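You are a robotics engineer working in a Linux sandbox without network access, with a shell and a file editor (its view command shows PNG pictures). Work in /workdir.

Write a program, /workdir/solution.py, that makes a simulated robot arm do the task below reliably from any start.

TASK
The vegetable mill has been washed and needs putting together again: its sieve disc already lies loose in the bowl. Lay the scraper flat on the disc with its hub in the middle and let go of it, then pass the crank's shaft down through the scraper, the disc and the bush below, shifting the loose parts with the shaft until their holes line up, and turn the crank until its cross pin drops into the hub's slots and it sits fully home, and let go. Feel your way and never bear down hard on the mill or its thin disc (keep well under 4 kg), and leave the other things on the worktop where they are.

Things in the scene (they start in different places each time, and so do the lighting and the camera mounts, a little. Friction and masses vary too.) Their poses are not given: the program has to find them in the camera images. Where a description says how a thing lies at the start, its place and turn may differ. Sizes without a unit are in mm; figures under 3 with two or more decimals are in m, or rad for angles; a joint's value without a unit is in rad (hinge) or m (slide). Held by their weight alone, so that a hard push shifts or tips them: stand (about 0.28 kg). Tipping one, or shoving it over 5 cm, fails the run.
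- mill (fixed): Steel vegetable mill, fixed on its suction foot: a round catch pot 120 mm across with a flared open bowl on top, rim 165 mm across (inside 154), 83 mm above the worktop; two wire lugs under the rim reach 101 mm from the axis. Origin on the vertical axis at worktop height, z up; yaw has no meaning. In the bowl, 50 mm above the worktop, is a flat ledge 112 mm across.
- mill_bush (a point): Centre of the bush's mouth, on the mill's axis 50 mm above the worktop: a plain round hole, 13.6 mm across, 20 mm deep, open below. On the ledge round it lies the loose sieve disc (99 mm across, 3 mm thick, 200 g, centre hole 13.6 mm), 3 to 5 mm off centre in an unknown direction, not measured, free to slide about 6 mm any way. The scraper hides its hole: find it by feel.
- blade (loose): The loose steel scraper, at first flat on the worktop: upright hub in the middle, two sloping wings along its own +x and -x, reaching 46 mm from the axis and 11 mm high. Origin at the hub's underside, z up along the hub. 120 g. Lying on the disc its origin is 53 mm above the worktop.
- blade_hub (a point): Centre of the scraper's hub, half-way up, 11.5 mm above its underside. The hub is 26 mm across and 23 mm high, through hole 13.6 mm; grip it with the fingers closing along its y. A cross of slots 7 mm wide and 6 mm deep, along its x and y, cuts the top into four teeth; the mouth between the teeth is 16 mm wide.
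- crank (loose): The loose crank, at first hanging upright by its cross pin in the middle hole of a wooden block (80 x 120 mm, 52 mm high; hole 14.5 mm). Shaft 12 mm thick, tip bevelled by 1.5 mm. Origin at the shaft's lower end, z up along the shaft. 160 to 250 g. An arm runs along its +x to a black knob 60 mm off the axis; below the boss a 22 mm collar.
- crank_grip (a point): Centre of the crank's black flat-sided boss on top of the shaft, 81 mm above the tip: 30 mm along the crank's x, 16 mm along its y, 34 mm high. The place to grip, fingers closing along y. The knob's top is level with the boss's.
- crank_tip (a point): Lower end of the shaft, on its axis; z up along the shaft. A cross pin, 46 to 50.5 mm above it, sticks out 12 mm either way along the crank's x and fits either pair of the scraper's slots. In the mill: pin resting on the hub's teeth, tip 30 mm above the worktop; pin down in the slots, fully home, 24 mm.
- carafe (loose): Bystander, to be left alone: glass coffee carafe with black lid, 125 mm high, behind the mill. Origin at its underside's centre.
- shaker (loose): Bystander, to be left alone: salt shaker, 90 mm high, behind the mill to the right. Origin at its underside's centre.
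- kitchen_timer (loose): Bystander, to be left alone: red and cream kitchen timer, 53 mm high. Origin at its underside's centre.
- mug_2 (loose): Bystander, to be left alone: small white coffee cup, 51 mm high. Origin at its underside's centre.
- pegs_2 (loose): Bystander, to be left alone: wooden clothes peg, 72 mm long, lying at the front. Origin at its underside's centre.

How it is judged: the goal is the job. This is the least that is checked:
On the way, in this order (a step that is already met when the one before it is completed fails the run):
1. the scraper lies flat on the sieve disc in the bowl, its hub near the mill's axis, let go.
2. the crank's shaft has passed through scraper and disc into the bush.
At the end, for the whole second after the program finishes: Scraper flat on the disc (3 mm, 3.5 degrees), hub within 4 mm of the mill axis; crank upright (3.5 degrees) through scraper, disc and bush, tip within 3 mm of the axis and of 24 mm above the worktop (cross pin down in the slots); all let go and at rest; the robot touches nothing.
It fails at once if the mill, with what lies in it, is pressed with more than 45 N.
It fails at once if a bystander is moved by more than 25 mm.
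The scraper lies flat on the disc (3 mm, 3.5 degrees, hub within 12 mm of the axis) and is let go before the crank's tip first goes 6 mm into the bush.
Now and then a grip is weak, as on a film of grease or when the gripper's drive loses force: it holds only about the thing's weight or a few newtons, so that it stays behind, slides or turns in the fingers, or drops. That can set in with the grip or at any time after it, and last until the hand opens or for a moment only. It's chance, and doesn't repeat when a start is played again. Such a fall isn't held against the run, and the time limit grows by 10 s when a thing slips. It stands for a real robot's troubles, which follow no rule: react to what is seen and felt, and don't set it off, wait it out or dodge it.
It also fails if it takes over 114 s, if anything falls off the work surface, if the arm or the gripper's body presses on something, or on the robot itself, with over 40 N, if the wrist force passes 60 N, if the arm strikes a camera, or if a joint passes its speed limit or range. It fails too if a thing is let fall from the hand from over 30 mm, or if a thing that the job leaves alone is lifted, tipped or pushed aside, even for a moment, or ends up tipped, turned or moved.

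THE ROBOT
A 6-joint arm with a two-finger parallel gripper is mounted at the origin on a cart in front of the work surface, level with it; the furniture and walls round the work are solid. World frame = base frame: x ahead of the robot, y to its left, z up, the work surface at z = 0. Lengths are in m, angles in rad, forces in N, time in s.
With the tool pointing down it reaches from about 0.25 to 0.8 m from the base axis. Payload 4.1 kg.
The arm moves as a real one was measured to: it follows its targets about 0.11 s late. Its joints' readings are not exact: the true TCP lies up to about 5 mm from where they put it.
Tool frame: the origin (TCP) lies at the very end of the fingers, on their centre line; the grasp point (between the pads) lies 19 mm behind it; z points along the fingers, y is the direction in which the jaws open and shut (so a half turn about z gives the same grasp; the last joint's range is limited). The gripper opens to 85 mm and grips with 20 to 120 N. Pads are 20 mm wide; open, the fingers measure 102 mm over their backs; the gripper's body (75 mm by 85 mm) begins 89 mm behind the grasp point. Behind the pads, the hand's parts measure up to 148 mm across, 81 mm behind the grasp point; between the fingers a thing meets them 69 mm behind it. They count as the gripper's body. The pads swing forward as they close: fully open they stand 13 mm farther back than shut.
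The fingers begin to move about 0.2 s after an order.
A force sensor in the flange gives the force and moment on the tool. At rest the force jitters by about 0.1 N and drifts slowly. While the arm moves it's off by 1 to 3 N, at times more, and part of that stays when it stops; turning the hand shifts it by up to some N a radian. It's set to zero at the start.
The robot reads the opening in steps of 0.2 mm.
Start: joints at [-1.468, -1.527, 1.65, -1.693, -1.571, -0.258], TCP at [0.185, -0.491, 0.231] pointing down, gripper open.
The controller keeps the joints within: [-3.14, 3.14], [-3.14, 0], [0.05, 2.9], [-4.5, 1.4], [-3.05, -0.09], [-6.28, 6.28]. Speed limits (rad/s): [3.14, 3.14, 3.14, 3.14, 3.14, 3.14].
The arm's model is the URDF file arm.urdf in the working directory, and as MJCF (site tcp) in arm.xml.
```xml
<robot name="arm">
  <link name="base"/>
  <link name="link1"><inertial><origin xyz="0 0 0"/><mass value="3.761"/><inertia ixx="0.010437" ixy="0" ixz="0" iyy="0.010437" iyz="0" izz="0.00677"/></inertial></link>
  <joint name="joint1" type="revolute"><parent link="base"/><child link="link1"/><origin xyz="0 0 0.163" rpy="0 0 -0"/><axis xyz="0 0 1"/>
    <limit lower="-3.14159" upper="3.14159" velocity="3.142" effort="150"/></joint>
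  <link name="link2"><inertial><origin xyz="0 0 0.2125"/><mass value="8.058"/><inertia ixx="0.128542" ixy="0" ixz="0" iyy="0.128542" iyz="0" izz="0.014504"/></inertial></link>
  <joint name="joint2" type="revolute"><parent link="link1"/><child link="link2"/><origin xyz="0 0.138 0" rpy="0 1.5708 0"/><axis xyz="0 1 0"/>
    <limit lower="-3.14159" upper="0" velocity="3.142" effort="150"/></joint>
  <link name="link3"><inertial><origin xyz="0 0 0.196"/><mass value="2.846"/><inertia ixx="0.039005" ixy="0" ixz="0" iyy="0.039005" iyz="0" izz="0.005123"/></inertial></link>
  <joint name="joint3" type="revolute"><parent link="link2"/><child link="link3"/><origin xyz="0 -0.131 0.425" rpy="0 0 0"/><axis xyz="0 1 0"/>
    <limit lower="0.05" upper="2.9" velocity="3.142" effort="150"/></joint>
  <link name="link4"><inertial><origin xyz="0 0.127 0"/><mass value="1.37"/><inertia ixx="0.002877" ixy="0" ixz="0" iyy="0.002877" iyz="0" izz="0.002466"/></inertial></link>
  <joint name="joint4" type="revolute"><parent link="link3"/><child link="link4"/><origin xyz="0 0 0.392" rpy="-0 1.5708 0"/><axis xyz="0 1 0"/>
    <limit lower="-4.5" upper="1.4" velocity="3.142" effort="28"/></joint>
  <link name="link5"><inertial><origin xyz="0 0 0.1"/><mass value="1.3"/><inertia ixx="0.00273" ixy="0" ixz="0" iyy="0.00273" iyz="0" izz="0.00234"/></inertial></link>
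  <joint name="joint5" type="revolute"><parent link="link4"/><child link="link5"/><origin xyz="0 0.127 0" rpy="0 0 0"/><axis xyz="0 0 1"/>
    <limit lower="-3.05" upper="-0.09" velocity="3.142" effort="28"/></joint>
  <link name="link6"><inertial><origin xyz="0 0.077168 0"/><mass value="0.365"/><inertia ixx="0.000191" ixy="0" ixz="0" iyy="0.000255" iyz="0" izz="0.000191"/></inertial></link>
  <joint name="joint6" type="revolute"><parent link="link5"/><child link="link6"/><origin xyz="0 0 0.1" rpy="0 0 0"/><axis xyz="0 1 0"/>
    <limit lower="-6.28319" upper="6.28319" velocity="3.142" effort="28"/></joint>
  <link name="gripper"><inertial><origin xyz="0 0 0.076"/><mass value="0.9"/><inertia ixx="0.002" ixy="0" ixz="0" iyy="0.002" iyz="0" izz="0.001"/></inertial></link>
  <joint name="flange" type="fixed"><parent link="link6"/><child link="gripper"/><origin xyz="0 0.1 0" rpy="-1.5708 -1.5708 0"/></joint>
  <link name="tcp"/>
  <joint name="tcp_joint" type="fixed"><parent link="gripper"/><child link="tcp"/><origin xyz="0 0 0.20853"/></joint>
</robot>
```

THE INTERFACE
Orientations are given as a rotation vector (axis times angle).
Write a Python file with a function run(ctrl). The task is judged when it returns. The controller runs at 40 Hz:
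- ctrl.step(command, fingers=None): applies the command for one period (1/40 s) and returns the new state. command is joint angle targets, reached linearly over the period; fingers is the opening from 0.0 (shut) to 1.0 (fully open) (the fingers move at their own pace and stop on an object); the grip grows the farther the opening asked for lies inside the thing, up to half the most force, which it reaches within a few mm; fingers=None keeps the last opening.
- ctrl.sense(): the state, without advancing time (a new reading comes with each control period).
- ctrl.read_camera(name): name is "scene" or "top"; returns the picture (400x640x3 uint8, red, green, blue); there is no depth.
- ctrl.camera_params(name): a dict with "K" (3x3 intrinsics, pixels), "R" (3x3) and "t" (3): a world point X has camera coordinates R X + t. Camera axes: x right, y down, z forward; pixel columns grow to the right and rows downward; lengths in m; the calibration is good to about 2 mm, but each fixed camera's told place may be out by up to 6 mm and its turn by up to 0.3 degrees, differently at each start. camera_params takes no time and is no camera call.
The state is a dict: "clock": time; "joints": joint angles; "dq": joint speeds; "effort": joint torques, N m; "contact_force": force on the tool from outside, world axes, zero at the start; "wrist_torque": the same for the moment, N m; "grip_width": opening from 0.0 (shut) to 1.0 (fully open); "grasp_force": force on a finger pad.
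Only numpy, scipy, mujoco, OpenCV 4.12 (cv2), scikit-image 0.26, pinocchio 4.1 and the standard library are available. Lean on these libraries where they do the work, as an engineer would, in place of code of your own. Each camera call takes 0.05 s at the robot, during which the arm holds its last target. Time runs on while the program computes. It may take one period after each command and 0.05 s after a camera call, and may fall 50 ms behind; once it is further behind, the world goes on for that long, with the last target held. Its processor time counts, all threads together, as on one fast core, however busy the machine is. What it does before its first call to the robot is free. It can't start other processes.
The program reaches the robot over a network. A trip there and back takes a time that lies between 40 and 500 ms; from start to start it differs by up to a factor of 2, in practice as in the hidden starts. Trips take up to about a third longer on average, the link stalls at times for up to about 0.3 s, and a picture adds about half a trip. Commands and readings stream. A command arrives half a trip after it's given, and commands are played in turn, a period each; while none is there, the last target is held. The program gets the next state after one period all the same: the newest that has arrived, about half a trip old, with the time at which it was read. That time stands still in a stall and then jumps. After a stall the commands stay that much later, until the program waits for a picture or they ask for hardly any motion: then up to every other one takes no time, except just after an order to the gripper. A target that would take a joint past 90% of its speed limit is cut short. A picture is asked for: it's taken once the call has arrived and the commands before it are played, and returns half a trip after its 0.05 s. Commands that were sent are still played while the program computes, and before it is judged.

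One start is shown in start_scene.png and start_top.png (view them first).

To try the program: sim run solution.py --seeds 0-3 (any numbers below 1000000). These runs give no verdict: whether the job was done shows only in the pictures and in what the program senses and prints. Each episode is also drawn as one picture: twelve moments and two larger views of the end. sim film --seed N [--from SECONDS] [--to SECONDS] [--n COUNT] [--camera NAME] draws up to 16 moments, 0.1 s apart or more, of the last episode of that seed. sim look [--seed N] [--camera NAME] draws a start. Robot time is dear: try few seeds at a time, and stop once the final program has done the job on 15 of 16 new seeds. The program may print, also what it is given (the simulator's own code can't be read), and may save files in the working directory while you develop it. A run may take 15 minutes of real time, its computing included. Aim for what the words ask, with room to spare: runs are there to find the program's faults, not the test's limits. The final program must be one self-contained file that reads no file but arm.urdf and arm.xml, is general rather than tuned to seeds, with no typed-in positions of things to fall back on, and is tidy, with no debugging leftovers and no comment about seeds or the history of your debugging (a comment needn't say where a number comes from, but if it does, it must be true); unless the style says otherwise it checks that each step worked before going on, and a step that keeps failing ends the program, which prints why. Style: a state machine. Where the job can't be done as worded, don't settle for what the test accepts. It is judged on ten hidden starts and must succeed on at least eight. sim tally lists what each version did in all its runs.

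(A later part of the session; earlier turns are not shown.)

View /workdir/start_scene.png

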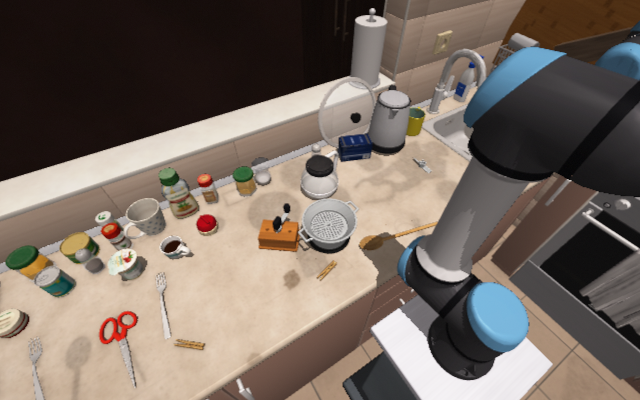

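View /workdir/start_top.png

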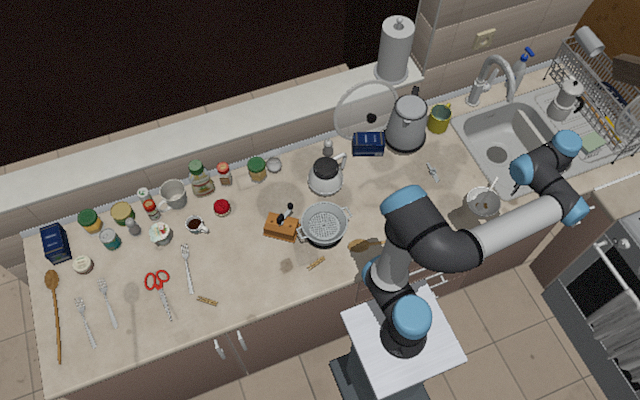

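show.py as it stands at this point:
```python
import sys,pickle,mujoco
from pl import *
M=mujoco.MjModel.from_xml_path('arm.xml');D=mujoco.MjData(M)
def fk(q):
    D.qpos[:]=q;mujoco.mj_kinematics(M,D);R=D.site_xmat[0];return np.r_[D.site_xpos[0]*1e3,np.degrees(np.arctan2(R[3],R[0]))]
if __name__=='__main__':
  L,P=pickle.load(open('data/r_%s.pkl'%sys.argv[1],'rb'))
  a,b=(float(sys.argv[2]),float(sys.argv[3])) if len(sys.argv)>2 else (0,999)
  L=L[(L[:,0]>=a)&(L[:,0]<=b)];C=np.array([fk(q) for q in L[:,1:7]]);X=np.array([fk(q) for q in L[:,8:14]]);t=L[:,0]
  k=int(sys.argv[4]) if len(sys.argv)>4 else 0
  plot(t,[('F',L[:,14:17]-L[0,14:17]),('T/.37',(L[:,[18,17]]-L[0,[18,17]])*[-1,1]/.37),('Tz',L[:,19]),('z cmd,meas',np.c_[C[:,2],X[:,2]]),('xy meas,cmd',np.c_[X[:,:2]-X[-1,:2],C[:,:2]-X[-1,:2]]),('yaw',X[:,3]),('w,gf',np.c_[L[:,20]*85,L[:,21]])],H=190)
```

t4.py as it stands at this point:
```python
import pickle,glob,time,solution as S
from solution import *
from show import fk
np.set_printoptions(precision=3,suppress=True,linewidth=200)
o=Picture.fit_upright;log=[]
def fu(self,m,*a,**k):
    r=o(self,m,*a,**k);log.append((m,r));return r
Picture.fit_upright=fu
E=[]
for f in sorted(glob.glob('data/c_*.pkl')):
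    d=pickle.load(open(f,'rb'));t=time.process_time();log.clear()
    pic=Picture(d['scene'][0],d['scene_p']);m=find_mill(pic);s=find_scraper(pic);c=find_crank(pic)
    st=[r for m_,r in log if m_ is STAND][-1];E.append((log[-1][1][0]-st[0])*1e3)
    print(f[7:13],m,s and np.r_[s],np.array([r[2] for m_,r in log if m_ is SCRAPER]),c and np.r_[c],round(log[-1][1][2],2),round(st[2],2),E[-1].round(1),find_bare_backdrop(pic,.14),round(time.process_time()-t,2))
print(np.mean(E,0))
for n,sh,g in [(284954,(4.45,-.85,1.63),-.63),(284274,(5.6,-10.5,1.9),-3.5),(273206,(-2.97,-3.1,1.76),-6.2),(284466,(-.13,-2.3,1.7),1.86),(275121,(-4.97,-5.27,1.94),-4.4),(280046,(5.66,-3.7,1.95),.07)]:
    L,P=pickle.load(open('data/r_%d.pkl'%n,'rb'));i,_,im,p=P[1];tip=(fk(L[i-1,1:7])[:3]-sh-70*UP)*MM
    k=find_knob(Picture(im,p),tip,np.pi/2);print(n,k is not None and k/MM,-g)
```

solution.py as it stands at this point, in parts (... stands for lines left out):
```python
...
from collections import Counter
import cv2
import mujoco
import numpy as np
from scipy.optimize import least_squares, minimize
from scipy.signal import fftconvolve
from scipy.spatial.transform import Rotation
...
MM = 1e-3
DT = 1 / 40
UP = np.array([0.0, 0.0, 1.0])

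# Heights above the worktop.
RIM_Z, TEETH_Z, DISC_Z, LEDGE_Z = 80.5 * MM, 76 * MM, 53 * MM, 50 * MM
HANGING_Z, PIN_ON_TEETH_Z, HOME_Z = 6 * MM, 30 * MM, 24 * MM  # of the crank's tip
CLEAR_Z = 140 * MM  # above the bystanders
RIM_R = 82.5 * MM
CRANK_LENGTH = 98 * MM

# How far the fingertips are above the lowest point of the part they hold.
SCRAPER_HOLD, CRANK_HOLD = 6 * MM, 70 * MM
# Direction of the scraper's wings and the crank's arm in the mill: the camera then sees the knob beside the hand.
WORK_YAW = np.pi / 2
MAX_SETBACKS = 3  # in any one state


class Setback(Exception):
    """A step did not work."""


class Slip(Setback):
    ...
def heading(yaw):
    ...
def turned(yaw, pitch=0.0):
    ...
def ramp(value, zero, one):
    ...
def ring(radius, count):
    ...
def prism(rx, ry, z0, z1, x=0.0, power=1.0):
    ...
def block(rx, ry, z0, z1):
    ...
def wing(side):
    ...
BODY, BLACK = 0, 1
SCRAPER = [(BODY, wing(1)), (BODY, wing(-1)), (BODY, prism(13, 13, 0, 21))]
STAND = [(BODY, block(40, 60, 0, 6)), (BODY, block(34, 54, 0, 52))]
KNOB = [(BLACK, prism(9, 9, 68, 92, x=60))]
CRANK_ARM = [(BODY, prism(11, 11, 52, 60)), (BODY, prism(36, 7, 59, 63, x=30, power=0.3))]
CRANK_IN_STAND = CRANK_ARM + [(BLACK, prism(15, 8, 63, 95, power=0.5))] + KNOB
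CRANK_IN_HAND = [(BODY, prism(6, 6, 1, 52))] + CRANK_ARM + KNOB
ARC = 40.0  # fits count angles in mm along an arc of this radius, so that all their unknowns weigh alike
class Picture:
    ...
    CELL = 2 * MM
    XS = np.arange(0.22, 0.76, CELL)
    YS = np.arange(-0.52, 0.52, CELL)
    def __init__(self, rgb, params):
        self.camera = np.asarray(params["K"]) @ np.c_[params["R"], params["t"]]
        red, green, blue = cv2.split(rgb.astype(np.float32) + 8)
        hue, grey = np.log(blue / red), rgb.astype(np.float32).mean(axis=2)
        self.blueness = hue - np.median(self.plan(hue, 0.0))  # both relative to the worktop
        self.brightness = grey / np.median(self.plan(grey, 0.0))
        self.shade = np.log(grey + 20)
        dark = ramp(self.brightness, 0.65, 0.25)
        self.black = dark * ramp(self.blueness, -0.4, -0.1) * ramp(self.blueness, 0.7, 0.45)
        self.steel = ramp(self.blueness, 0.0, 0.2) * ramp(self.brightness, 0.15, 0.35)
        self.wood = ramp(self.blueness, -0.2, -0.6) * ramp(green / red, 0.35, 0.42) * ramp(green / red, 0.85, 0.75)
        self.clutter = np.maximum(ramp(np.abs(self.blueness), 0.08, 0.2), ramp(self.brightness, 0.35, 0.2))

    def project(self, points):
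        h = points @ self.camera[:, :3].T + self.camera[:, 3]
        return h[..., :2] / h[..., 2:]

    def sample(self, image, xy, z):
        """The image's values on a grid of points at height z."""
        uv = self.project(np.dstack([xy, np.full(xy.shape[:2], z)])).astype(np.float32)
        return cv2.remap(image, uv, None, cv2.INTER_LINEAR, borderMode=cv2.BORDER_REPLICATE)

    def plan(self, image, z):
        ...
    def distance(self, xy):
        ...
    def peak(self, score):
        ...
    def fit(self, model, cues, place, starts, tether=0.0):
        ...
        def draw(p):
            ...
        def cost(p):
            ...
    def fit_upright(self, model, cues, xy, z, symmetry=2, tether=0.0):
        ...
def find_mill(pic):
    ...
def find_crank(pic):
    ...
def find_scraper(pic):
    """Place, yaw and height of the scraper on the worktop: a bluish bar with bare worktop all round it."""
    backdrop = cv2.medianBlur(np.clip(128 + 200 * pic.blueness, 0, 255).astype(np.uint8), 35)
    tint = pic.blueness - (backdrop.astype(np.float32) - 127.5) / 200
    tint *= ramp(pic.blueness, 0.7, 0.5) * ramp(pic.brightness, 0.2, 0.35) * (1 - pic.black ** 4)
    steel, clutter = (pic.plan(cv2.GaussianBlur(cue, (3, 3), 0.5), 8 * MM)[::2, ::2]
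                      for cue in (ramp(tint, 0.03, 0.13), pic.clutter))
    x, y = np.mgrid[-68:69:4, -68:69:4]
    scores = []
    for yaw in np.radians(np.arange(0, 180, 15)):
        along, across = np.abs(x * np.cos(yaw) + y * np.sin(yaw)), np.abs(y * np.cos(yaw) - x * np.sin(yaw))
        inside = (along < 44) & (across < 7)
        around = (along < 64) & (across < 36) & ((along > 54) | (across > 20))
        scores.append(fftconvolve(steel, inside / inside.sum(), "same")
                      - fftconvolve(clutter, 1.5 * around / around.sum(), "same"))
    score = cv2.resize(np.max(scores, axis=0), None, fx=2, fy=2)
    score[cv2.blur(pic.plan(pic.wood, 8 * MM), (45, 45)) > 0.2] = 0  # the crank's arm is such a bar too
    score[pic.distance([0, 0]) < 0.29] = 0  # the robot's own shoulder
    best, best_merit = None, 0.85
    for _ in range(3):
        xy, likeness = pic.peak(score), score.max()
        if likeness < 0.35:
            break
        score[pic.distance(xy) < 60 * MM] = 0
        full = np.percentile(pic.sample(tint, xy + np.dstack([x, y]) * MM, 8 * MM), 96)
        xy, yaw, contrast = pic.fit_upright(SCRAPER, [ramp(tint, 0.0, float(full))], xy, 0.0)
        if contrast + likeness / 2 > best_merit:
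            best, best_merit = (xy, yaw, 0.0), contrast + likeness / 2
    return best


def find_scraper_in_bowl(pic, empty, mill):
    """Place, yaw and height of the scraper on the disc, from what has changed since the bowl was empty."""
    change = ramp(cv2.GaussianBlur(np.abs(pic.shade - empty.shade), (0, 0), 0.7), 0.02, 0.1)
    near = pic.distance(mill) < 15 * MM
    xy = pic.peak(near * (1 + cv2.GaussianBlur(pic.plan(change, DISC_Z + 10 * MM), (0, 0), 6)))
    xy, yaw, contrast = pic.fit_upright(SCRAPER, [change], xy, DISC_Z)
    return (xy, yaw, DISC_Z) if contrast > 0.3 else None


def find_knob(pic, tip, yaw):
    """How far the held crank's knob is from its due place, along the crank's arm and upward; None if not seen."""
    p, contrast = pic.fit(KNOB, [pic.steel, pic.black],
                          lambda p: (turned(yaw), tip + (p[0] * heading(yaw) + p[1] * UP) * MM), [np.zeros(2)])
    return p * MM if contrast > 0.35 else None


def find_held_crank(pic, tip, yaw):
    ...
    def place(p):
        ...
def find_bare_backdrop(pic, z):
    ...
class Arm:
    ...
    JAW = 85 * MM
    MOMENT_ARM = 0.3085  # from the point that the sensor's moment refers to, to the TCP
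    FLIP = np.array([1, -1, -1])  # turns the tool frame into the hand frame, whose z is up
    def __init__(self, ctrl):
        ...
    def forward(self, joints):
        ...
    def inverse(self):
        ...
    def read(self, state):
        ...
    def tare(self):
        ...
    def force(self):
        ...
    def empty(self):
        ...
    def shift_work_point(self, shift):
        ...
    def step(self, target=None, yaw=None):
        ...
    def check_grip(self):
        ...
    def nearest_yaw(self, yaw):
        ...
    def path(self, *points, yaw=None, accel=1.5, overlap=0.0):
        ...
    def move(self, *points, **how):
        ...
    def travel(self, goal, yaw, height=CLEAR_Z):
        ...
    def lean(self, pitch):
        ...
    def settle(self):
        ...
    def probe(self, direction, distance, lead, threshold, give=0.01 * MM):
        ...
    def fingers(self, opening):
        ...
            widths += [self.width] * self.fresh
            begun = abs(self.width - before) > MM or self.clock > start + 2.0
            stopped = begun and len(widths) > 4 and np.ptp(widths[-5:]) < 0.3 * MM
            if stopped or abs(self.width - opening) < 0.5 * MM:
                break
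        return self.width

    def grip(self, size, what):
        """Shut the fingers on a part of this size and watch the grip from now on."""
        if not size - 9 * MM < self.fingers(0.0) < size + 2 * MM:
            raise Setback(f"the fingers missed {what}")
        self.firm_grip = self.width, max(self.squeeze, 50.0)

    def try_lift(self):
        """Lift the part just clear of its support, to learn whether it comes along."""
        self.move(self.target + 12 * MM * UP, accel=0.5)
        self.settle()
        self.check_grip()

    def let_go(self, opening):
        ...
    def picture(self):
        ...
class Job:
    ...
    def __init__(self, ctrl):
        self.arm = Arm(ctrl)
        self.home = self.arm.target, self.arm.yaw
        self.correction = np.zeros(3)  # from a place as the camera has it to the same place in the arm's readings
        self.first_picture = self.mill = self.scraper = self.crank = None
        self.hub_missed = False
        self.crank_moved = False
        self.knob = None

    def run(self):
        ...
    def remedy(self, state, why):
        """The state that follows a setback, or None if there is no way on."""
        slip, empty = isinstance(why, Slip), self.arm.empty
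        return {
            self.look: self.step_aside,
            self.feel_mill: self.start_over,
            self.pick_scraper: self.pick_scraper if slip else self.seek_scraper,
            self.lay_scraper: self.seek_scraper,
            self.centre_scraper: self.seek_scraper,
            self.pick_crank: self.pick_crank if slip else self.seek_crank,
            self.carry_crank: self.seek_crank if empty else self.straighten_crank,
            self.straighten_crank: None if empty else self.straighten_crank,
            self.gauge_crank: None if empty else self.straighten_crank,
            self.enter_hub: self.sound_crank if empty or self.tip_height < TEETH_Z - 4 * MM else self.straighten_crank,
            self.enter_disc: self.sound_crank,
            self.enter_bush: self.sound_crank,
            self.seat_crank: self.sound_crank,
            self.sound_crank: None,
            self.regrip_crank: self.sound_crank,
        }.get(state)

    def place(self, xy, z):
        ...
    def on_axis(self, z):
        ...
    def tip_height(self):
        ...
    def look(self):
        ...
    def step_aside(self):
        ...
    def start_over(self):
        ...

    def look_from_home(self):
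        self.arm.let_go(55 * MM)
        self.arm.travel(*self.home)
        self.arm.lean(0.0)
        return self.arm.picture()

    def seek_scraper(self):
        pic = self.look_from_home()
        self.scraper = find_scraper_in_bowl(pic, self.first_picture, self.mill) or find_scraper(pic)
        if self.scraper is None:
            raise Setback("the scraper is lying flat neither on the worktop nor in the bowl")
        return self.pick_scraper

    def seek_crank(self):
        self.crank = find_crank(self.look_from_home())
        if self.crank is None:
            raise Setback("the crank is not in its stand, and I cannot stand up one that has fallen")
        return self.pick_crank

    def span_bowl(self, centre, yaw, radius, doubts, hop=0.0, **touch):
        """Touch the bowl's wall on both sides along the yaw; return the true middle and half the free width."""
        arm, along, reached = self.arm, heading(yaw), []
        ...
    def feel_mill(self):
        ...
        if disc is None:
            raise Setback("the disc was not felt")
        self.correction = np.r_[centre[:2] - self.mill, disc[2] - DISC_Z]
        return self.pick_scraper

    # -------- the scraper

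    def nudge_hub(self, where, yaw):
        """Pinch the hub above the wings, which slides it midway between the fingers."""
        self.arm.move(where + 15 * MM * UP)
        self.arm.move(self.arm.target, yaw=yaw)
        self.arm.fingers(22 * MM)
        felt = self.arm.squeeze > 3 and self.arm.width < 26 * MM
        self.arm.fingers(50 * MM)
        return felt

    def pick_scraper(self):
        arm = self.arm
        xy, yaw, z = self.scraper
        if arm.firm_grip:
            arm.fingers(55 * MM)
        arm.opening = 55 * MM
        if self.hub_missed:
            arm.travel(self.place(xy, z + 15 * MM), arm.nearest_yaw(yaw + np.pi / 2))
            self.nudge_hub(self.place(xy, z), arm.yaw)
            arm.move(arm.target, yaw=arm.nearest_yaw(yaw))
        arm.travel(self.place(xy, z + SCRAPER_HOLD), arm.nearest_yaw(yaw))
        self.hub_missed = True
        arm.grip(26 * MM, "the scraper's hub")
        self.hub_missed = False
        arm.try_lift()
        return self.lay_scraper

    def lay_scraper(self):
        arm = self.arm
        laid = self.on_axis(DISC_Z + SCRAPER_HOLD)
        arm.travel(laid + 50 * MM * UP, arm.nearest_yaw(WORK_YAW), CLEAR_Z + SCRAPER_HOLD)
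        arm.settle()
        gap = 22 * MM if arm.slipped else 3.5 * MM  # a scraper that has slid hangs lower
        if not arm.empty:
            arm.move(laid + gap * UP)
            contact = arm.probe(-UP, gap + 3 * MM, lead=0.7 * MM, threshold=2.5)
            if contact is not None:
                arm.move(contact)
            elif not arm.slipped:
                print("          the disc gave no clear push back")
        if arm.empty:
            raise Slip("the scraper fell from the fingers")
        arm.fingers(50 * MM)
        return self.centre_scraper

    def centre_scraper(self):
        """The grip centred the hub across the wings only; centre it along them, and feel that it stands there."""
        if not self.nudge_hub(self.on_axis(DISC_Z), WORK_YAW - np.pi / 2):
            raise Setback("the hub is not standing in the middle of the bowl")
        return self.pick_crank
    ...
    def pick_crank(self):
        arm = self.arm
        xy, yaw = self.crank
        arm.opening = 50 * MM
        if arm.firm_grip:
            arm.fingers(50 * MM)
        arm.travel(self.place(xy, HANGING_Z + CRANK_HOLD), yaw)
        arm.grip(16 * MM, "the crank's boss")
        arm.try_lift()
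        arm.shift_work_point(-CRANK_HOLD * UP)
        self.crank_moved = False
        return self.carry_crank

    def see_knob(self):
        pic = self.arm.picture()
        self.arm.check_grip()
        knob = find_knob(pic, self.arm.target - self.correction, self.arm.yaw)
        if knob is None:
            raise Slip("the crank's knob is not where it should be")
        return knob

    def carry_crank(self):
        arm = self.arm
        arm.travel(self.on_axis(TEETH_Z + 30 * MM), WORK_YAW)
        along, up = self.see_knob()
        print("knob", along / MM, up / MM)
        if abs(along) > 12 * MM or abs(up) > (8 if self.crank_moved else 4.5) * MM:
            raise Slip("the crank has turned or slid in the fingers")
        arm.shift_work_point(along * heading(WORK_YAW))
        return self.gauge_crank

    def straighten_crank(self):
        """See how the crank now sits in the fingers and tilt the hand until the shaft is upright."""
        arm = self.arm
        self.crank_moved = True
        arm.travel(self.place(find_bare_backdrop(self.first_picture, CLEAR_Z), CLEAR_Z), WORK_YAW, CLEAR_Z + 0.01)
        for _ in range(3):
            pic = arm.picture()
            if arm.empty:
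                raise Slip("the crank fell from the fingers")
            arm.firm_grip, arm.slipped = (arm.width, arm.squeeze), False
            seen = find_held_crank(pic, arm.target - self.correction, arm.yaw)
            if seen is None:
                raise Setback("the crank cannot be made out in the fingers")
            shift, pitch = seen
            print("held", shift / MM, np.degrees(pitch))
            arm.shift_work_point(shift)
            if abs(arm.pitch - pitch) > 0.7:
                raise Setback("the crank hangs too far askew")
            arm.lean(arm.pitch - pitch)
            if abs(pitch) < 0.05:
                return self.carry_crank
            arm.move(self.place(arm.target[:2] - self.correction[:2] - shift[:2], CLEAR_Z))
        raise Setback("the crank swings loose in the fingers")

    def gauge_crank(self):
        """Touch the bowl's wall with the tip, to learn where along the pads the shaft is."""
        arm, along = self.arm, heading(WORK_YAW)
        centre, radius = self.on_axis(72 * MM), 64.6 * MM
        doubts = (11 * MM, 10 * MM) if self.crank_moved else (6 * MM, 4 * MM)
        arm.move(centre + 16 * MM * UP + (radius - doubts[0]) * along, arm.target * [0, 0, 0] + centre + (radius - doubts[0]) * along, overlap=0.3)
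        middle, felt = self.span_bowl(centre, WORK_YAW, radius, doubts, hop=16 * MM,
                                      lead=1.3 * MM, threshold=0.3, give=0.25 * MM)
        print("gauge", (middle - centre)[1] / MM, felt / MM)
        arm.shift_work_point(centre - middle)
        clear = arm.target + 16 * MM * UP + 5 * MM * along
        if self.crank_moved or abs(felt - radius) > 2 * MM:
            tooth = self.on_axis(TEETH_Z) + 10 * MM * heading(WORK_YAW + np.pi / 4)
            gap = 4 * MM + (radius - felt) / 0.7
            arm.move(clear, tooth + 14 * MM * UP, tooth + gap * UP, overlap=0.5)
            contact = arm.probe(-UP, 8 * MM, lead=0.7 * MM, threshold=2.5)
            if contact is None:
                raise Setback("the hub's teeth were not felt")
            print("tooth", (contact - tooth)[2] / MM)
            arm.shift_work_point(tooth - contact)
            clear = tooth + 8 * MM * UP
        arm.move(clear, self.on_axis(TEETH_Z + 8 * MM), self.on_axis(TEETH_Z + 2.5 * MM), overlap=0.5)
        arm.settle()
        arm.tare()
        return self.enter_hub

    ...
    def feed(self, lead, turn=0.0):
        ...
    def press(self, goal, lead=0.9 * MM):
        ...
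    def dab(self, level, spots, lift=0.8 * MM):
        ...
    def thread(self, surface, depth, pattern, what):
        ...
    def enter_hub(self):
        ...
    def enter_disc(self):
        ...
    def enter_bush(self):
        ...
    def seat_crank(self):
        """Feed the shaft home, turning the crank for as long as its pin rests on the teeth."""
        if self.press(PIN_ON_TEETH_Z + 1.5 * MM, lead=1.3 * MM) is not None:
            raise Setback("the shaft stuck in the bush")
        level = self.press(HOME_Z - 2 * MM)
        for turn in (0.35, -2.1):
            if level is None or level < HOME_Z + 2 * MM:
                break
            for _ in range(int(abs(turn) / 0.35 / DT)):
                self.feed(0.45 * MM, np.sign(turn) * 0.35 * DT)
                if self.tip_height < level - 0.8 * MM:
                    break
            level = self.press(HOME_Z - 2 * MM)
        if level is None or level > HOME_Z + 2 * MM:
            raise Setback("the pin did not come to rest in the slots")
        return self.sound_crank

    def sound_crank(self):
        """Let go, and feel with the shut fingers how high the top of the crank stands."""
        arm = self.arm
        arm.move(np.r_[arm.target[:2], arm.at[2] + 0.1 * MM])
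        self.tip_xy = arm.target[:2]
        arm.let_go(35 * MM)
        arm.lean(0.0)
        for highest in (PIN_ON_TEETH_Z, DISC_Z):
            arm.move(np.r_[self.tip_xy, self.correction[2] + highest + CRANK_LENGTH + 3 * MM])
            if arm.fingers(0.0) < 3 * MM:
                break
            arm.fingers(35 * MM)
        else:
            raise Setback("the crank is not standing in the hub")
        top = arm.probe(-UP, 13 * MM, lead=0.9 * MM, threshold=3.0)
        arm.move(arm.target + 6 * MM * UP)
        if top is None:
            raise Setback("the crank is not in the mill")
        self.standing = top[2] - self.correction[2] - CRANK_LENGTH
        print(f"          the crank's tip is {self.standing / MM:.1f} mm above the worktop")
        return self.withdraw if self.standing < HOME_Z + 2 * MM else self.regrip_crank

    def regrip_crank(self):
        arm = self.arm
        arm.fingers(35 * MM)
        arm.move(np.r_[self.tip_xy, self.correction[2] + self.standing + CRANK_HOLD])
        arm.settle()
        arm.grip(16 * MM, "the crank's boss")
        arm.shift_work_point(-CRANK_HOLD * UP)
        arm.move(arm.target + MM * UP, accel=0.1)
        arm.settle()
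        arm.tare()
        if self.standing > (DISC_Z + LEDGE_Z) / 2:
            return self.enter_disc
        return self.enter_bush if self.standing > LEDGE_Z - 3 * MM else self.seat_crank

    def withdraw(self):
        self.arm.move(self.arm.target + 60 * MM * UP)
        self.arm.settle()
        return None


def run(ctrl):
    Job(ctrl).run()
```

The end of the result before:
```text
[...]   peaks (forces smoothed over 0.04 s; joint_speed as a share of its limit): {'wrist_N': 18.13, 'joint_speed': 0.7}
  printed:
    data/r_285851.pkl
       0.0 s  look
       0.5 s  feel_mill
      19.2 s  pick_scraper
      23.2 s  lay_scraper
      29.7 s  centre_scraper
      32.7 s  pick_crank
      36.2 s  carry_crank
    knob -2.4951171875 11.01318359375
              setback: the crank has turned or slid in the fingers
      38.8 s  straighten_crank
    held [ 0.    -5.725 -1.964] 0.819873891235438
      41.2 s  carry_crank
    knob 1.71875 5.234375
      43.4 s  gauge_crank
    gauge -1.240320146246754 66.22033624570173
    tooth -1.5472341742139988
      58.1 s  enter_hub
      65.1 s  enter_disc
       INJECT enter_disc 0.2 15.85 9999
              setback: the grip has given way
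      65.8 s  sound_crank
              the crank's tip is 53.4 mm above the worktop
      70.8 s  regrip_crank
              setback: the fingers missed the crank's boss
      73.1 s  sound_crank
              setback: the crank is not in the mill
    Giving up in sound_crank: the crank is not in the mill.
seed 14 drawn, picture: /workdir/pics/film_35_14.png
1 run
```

```bash
cd /workdir; python show.py 285851 64 83; python -c "
from show import *
def crop(im,c,r=45):return cv2.resize(cv2.getRectSubPix(im,(2*r,2*r),c)[...,::-1],(540,540),interpolation=cv2.INTER_CUBIC)
from solution import *
J=[]
L,P=pickle.load(open('data/r_255107.pkl','rb'));pic=Picture(*P[1][2:]);e=Picture(*P[0][2:]);m=find_mill(e);print(m,find_scraper_in_bowl(pic,e,m),find_scraper(pic),fk(L[-1,8:14]))
J.append(crop(P[1][2],tuple(pic.project(np.r_[m,.05]))))
L,P=pickle.load(open('data/r_285851.pkl','rb'))
for k in (1,2):
  i=P[k][0];pic=Picture(*P[k][2:]);J.append(crop(P[k][2],tuple(pic.project(fk(L[i-1,1:7])[:3]*MM-[0,0,.02]))))
cv2.imwrite('z2.png',np.hstack(J))"; sim film --seed 14 --from 66 --to 76 --n 12 --camera scene
```

View /workdir/z2.png

View /workdir/z.png

View /workdir/pics/film_35_14.png

```text
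[0.55433648 0.0429248 ] (array([0.53974215, 0.08065308]), np.float64(0.4487254045028729), 0.053) None [ 539.07232914   79.69477945   85.50747451 -154.28723966]
picture: /workdir/pics/part_3_14.png
```

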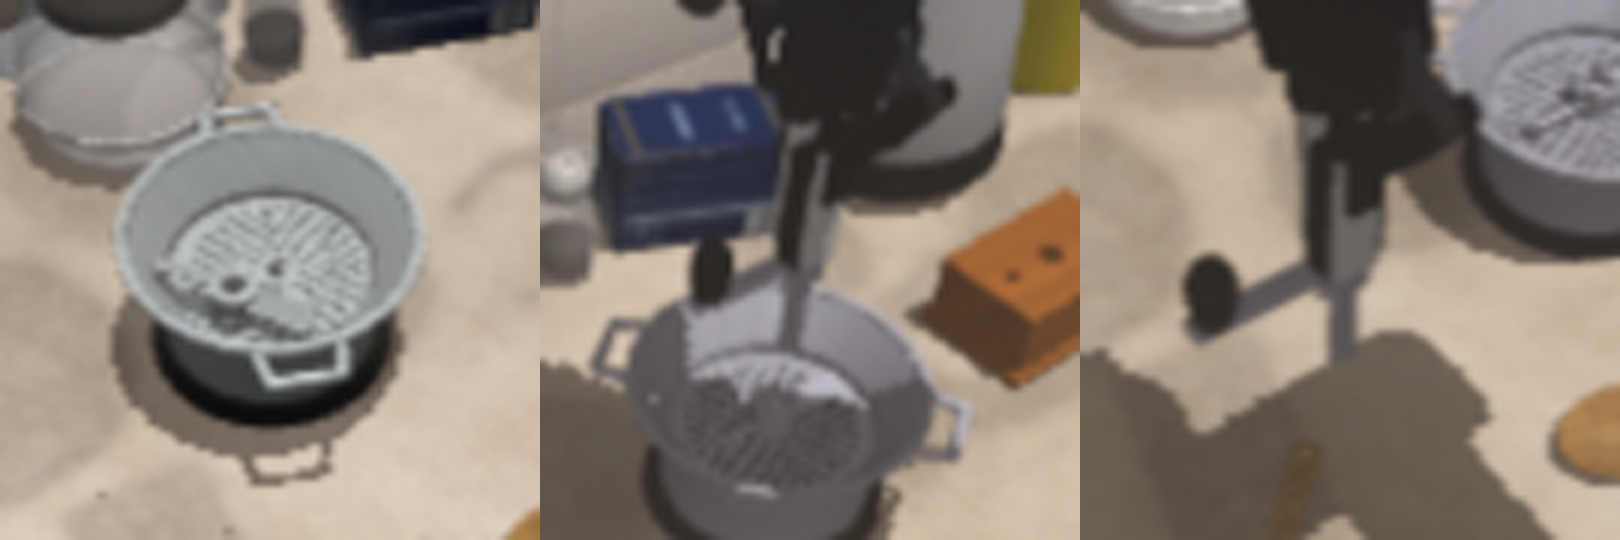

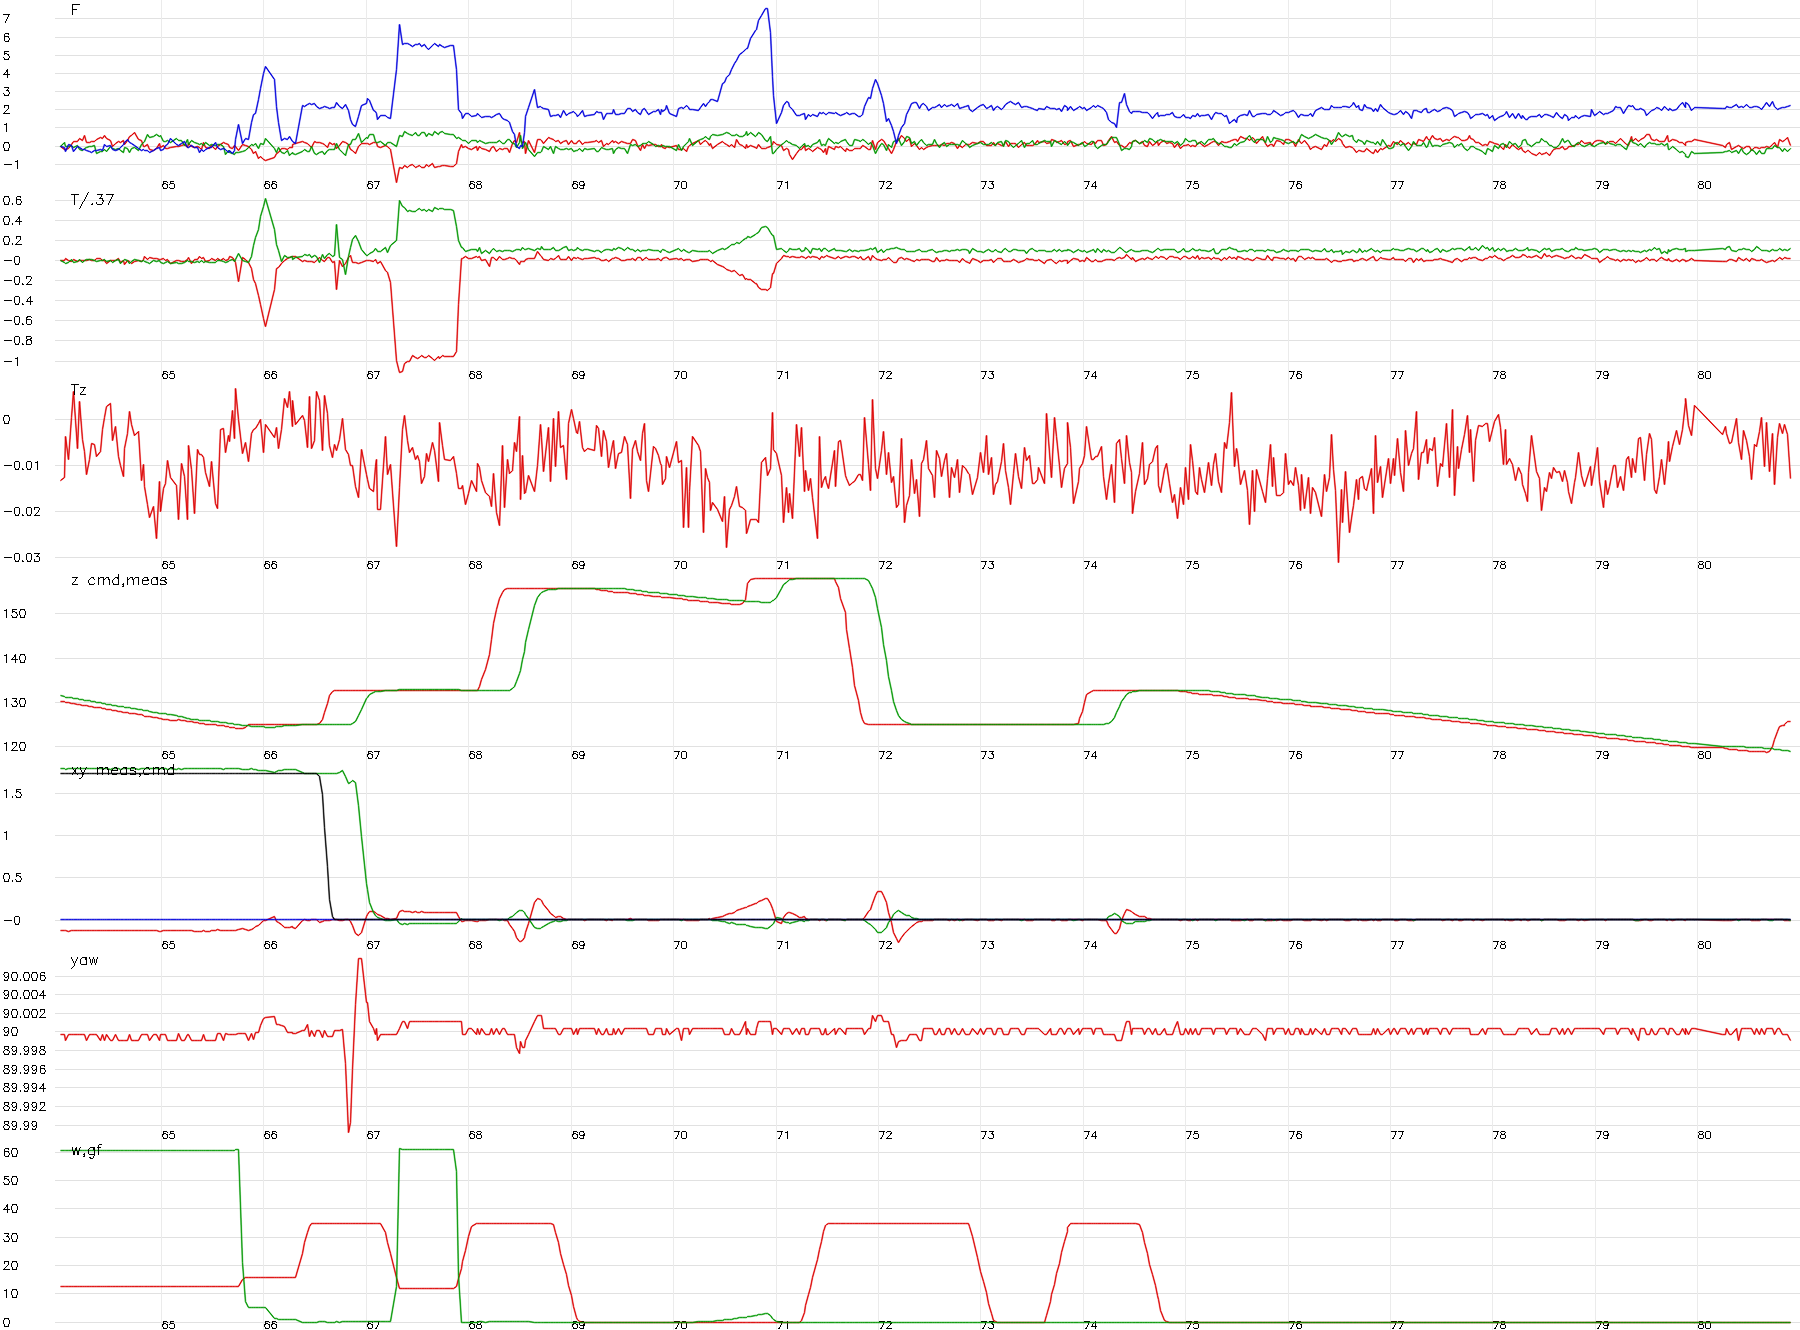

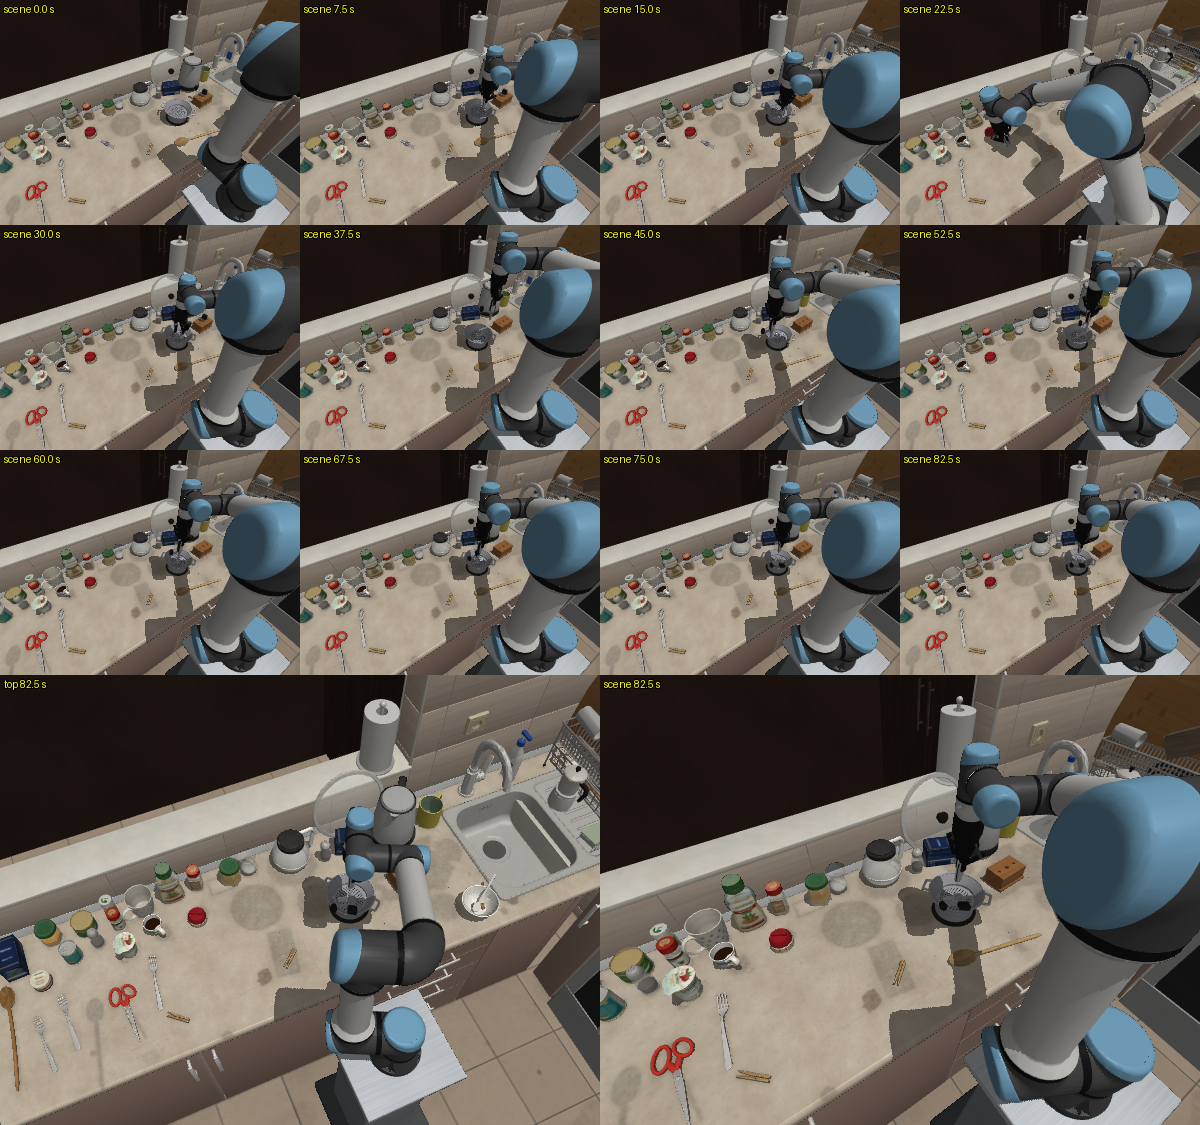

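```bash
cd /workdir; python - <<'E'
s=open('solution.py').read()
def rep(a,b,n=1):
    global s
    assert s.count(a)>=1,a
    s=s.replace(a,b)
def between(a,b,new):
    global s
    i=s.index(a);j=s.index(b,i);s=s[:i]+new+s[j:]
rep("        dark = ramp(self.brightness, 0.65, 0.25)\n","        dark = ramp(self.brightness - np.percentile(self.brightness[::4, ::4], 3), 0.32, 0.12)\n")
rep("tint *= ramp(pic.blueness, 0.7, 0.5) * ramp(pic.brightness, 0.2, 0.35) * (1 - pic.black ** 4)","tint *= ramp(pic.blueness, 0.7, 0.5) * ramp(pic.brightness, 0.2, 0.35) * (1 - pic.black)")
rep("best, best_merit = (xy, yaw, 0.0), contrast","best, best_merit = (xy, yaw), contrast")
rep("Place, yaw and height of the scraper","Place and yaw of the scraper")
between("    near = pic.distance(mill)","def find_knob",'''    xy = pic.peak((pic.distance(mill) < 40 * MM) * cv2.GaussianBlur(pic.plan(change, DISC_Z + 8 * MM), (0, 0), 8))
    xy, yaw, contrast = pic.fit_upright(SCRAPER, [change], xy, DISC_Z, tether=2.0)
    return (xy, yaw) if contrast > 0.3 and np.linalg.norm(xy - mill) < 45 * MM else None


''')
between("    def seek_scraper","    def seek_crank",'''    def seek_scraper(self):
        pic = self.look_from_home()
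        self.scraper = find_scraper_in_bowl(pic, self.first_picture, self.mill)
        if self.scraper:
            return self.slide_scraper
        self.scraper = find_scraper(pic)
        if self.scraper is None:
            raise Setback("the scraper is lying flat neither on the worktop nor in the bowl")
        return self.pick_scraper

''')
between("    def nudge_hub","    def lay_scraper",'''    def nudge_hub(self, where, yaw):
        """Pinch the hub above the wings, which slides it midway between the fingers; tell whether it was felt."""
        arm = self.arm
        arm.move(where + PINCH_HEIGHT * UP)
        arm.move(arm.target, yaw=yaw)
        felt = arm.fingers(22 * MM) < 26 * MM and arm.squeeze > 1
        arm.fingers(50 * MM)
        return felt

    def pick_scraper(self):
        arm = self.arm
        xy, yaw = self.scraper
        arm.opening = 55 * MM
        if arm.firm_grip:
            arm.fingers(55 * MM)
        if self.hub_missed:
            arm.travel(self.place(xy, PINCH_HEIGHT), arm.nearest_yaw(yaw + np.pi / 2))
            self.nudge_hub(self.place(xy, 0.0), arm.yaw)
            arm.move(arm.target, yaw=arm.nearest_yaw(yaw))
        arm.travel(self.place(xy, SCRAPER_HOLD), arm.nearest_yaw(yaw))
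        self.hub_missed = not arm.grip(18 * MM, 28 * MM)
        if self.hub_missed:
            raise Setback("the fingers missed the scraper's hub")
        arm.try_lift()
        return self.lay_scraper

    def slide_scraper(self):
        """Bring a scraper that fell into the bowl to the axis. Its hub is taken along the wings, clear of the wall."""
        arm = self.arm
        xy, yaw = self.scraper
        arm.opening = 46 * MM
        arm.travel(self.place(xy, DISC_Z + PINCH_HEIGHT + 16 * MM), arm.nearest_yaw(yaw + np.pi / 2))
        stop = arm.probe(-UP, 17 * MM, lead=1.1 * MM, threshold=2.5)
        if stop is not None:
            arm.move(stop + MM * UP)
        if not arm.grip(14 * MM, 28 * MM):
            raise Setback("the fingers missed the hub in the bowl")
        arm.move(arm.target + 3 * MM * UP, np.r_[self.on_axis(0)[:2], arm.target[2] + 3 * MM],
                 yaw=arm.nearest_yaw(WORK_YAW + np.pi / 2), accel=0.3)
        arm.fingers(50 * MM)
        self.nudge_hub(self.on_axis(DISC_Z), arm.nearest_yaw(WORK_YAW))
        return self.centre_scraper

''')
rep("SCRAPER_HOLD, CRANK_HOLD = 6 * MM, 70 * MM\n","SCRAPER_HOLD, CRANK_HOLD = 6 * MM, 70 * MM\nPINCH_HEIGHT = 15 * MM  # above the scraper's underside, clear of its wings\n")
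between("    def grip(self","    def try_lift",'''    def grip(self, least, most):
        """Shut the fingers and watch the grip from now on; tell whether the width they read is in this range."""
        self.fingers(0.0)
        self.firm_grip = self.width, max(self.squeeze, 50.0)
        return least < self.width < most

''')
rep('''        arm.grip(16 * MM, "the crank's boss")
        arm.try_lift()''','''        if not arm.grip(10 * MM, 18 * MM):
            raise Setback("the fingers missed the crank's boss")
        arm.try_lift()''')
between("            if contact is not None:\n                arm.move(contact)","        if arm.empty:\n            raise Slip(\"the scraper fell","            if contact is not None:\n                arm.move(contact)\n")
between("    def see_knob","    def straighten_crank",'''    def carry_crank(self):
        """Bring the crank to where the camera has the bowl behind its knob, and see that it still hangs straight."""
        arm = self.arm
        knob = self.on_axis(TEETH_Z + 24 * MM + KNOB_Z)
        knob += self.first_picture.toward_camera(knob) * (knob[2] - RIM_Z) * [1, 1, 0] * 0.8
        arm.travel(knob - KNOB_Z * UP - KNOB_R * heading(WORK_YAW), WORK_YAW)
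        seen = find_knob(arm.picture(), arm.target - self.correction, WORK_YAW)
        arm.check_grip()
        print("knob", seen is not None and seen / MM)
        if seen is None or abs(seen[0]) > 12 * MM or abs(seen[1]) > (9 if self.crank_moved else 5) * MM:
            raise Slip("the crank has turned or slid in the fingers")
        arm.shift_work_point(seen[0] * heading(WORK_YAW))
        return self.gauge_crank

''')
rep("CRANK_LENGTH = 98 * MM\n","CRANK_LENGTH = 98 * MM\nKNOB_R, KNOB_Z = 60 * MM, 80 * MM  # the knob's middle, from the tip\n")
rep("    def sample(self,",'''    def toward_camera(self, point):
        """The line of sight from a point to the camera, scaled to rise by one."""
        ray = -np.linalg.solve(self.camera[:, :3], self.camera[:, 3]) - point
        return ray / ray[2]

    def sample(self,''')
rep("        self.knob = None\n","")
rep("        arm.move(centre + 16 * MM * UP + (radius - doubts[0]) * along, arm.target * [0, 0, 0] + centre + (radius - doubts[0]) * along, overlap=0.3)\n","")
rep("self.enter_hub: self.sound_crank if empty or self.tip_height < TEETH_Z - 4 * MM else self.straighten_crank,","self.enter_hub: self.regrip_high if empty or in_hub else self.straighten_crank,")
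rep("        slip, empty = isinstance(why, Slip), self.arm.empty\n","        slip, empty, in_hub = isinstance(why, Slip), self.arm.empty, self.tip_height < TEETH_Z - 4 * MM\n")
rep("self.enter_disc: self.sound_crank,\n            self.enter_bush: self.sound_crank,","self.enter_disc: self.regrip_high,\n            self.enter_bush: self.regrip_high,")
rep("            self.sound_crank: None,\n            self.regrip_crank: self.sound_crank,","            self.regrip_high: self.sound_crank,\n            self.regrip_low: self.sound_crank,")
rep("            self.centre_scraper: self.seek_scraper,","            self.slide_scraper: self.seek_scraper,\n            self.centre_scraper: self.seek_scraper,")
between("        level = self.press(HOME_Z - 2 * MM)\n        for turn","    def withdraw",'''        level = self.press(HOME_Z - 2 * MM)
        for turn in (0.35, -2.1):
            if level is None or level < PIN_ON_TEETH_Z - 2 * MM:
                break
            for _ in range(int(abs(turn) / TURN_STEP)):
                self.feed(0.45 * MM, np.sign(turn) * TURN_STEP)
                if self.tip_height < level - 0.8 * MM:
                    break
            level = self.press(HOME_Z - 2 * MM)
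        if level is None or level > HOME_Z + 2 * MM:
            raise Setback("the pin did not come to rest in the slots")
        return self.sound_crank

    def release_crank(self, opening):
        """Take the pressure off, open the fingers and bring the hand upright over the shaft."""
        arm = self.arm
        shaft = arm.target[:2]
        arm.move(np.r_[shaft, arm.at[2] + 0.1 * MM])
        arm.let_go(opening)
        arm.lean(0.0)
        arm.move(np.r_[shaft, arm.target[2]])

    def sound_crank(self):
        """Let go, and feel with the shut fingers how high the top of the crank stands."""
        arm = self.arm
        self.release_crank(30 * MM)
        arm.move(np.r_[arm.target[:2], self.correction[2] + PIN_ON_TEETH_Z + CRANK_LENGTH + 3 * MM])
        if arm.fingers(0.0) > 3 * MM:
            return self.regrip_high
        top = arm.probe(-UP, 13 * MM, lead=0.9 * MM, threshold=3.0)
        arm.move(arm.target + 6 * MM * UP)
        if top is None:
            raise Setback("the crank is not standing in the mill")
        tip = top[2] - self.correction[2] - CRANK_LENGTH
        print(f"          the crank's tip is {tip / MM:.1f} mm above the worktop")
        return self.withdraw if tip < HOME_Z + 2 * MM else self.regrip_low

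    def regrip(self, tip):
        """Take a fresh grip on the standing crank. The fingers open only a little, so that it cannot topple."""
        arm = self.arm
        self.release_crank(26 * MM)
        arm.move(np.r_[arm.target[:2], self.correction[2] + tip + CRANK_HOLD], accel=0.5)
        if not arm.grip(11.9 * MM, 18 * MM):
            raise Setback("the crank's boss is not at this height")
        arm.shift_work_point(-CRANK_HOLD * UP)
        arm.move(arm.target + MM * UP, accel=0.1)
        arm.settle()
        arm.tare()

    def regrip_high(self):
        self.regrip(DISC_Z)
        self.arm.move(self.on_axis(DISC_Z + MM), accel=0.1)
        return self.enter_disc

    def regrip_low(self):
        self.regrip(PIN_ON_TEETH_Z)
        return self.seat_crank

''')
rep("MAX_SETBACKS = 3","TURN_STEP = 0.35 * DT  # of the crank in a period, while its pin feels for the slots\nMAX_SETBACKS = 3")
open('solution.py','w').write(s)
E
python t4.py | cut -c1-150
```

```text
247808 [0.463 0.077] [ 0.404 -0.288 -0.306] [0.691 0.335 0.443] [0.559 0.239 0.302] 0.59 0.85 [ 0.  -1.1] [0.282 0.232] 0.65
255107 [0.554 0.043] [ 0.526  0.296 -1.077] [0.746 0.365] [ 0.496 -0.291  0.738] 0.71 0.72 [0.9 0.1] [0.336 0.196] 0.56
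268474 [0.508 0.019] [ 0.613  0.215 -0.244] [0.781 0.461] [ 0.401 -0.203  1.379] 0.69 0.77 [ 1.  -0.5] [0.358 0.24 ] 0.56
269239 [ 0.533 -0.088] [ 0.398 -0.222 -2.009] [0.653 0.261] [0.331 0.38  0.765] 0.63 0.84 [ 0.  -0.1] [0.364 0.172] 0.59
273206 [ 0.519 -0.075] [ 0.456 -0.348 -2.924] [0.722 0.373 0.47 ] [0.414 0.336 0.15 ] 0.72 0.86 [-1.  -0.1] [0.4   0.168] 0.61
275121 [0.582 0.025] [ 0.518 -0.258 -1.625] [0.666] [0.376 0.285 0.972] 0.58 0.83 [0.2 0.2] [0.348 0.046] 0.5
276926 [0.571 0.077] [ 0.377  0.256 -1.335] [0.763] [ 0.572 -0.18   0.139] 0.51 0.78 [ 1.6 -1.4] [0.348 0.064] 0.46
278867 [0.563 0.007] [ 0.445  0.302 -0.619] [0.747] [ 0.438 -0.361 -0.376] 0.72 0.86 [-0.1 -0.5] [0.4   0.234] 0.48
280046 [0.562 0.118] [ 0.407  0.227 -1.111] [0.725 0.312 0.601] [ 0.448 -0.208  0.173] 0.44 0.73 [-0.3  0.3] [0.362 0.086] 0.59
280567 [ 0.621 -0.052] [ 0.56   0.265 -1.453] [0.748 0.516 0.538] [ 0.54  -0.254  0.608] 0.65 0.82 [0.1 0.4] [0.38 0.15] 0.61
280947 [0.558 0.091] [ 0.571 -0.411 -1.158] [0.768 0.55  0.346] [0.435 0.228 0.671] 0.58 0.8 [ 0.7 -0.4] [0.358 0.058] 0.64
284274 [0.551 0.101] [ 0.381 -0.239 -2.461] [0.708 0.373] [0.388 0.401 0.357] 0.76 0.87 [-1.2 -1.1] [0.354 0.068] 0.32
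284466 [ 0.508 -0.01 ] [ 0.431  0.335 -1.33 ] [0.673 0.318 0.43 ] [ 0.388 -0.332  0.617] 0.64 0.76 [ 0.3 -0.3] [0.404 0.21 ] 0.35
284954 [0.462 0.061] [ 0.457 -0.31  -1.904] [0.733 0.411 0.479] [ 0.496  0.284 -0.854] 0.6 0.79 [ 1.2 -0.1] [ 0.33  -0.002] 0.33
[ 0.245 -0.33 ]
284954 [0.107 3.307] 0.63
284274 [1.481 2.851] 3.5
273206 [7.101 2.926] 6.2
284466 [-1.178  3.694] -1.86
275121 [2.505 2.358] 4.4
280046 [0.392 3.601] -0.07
```

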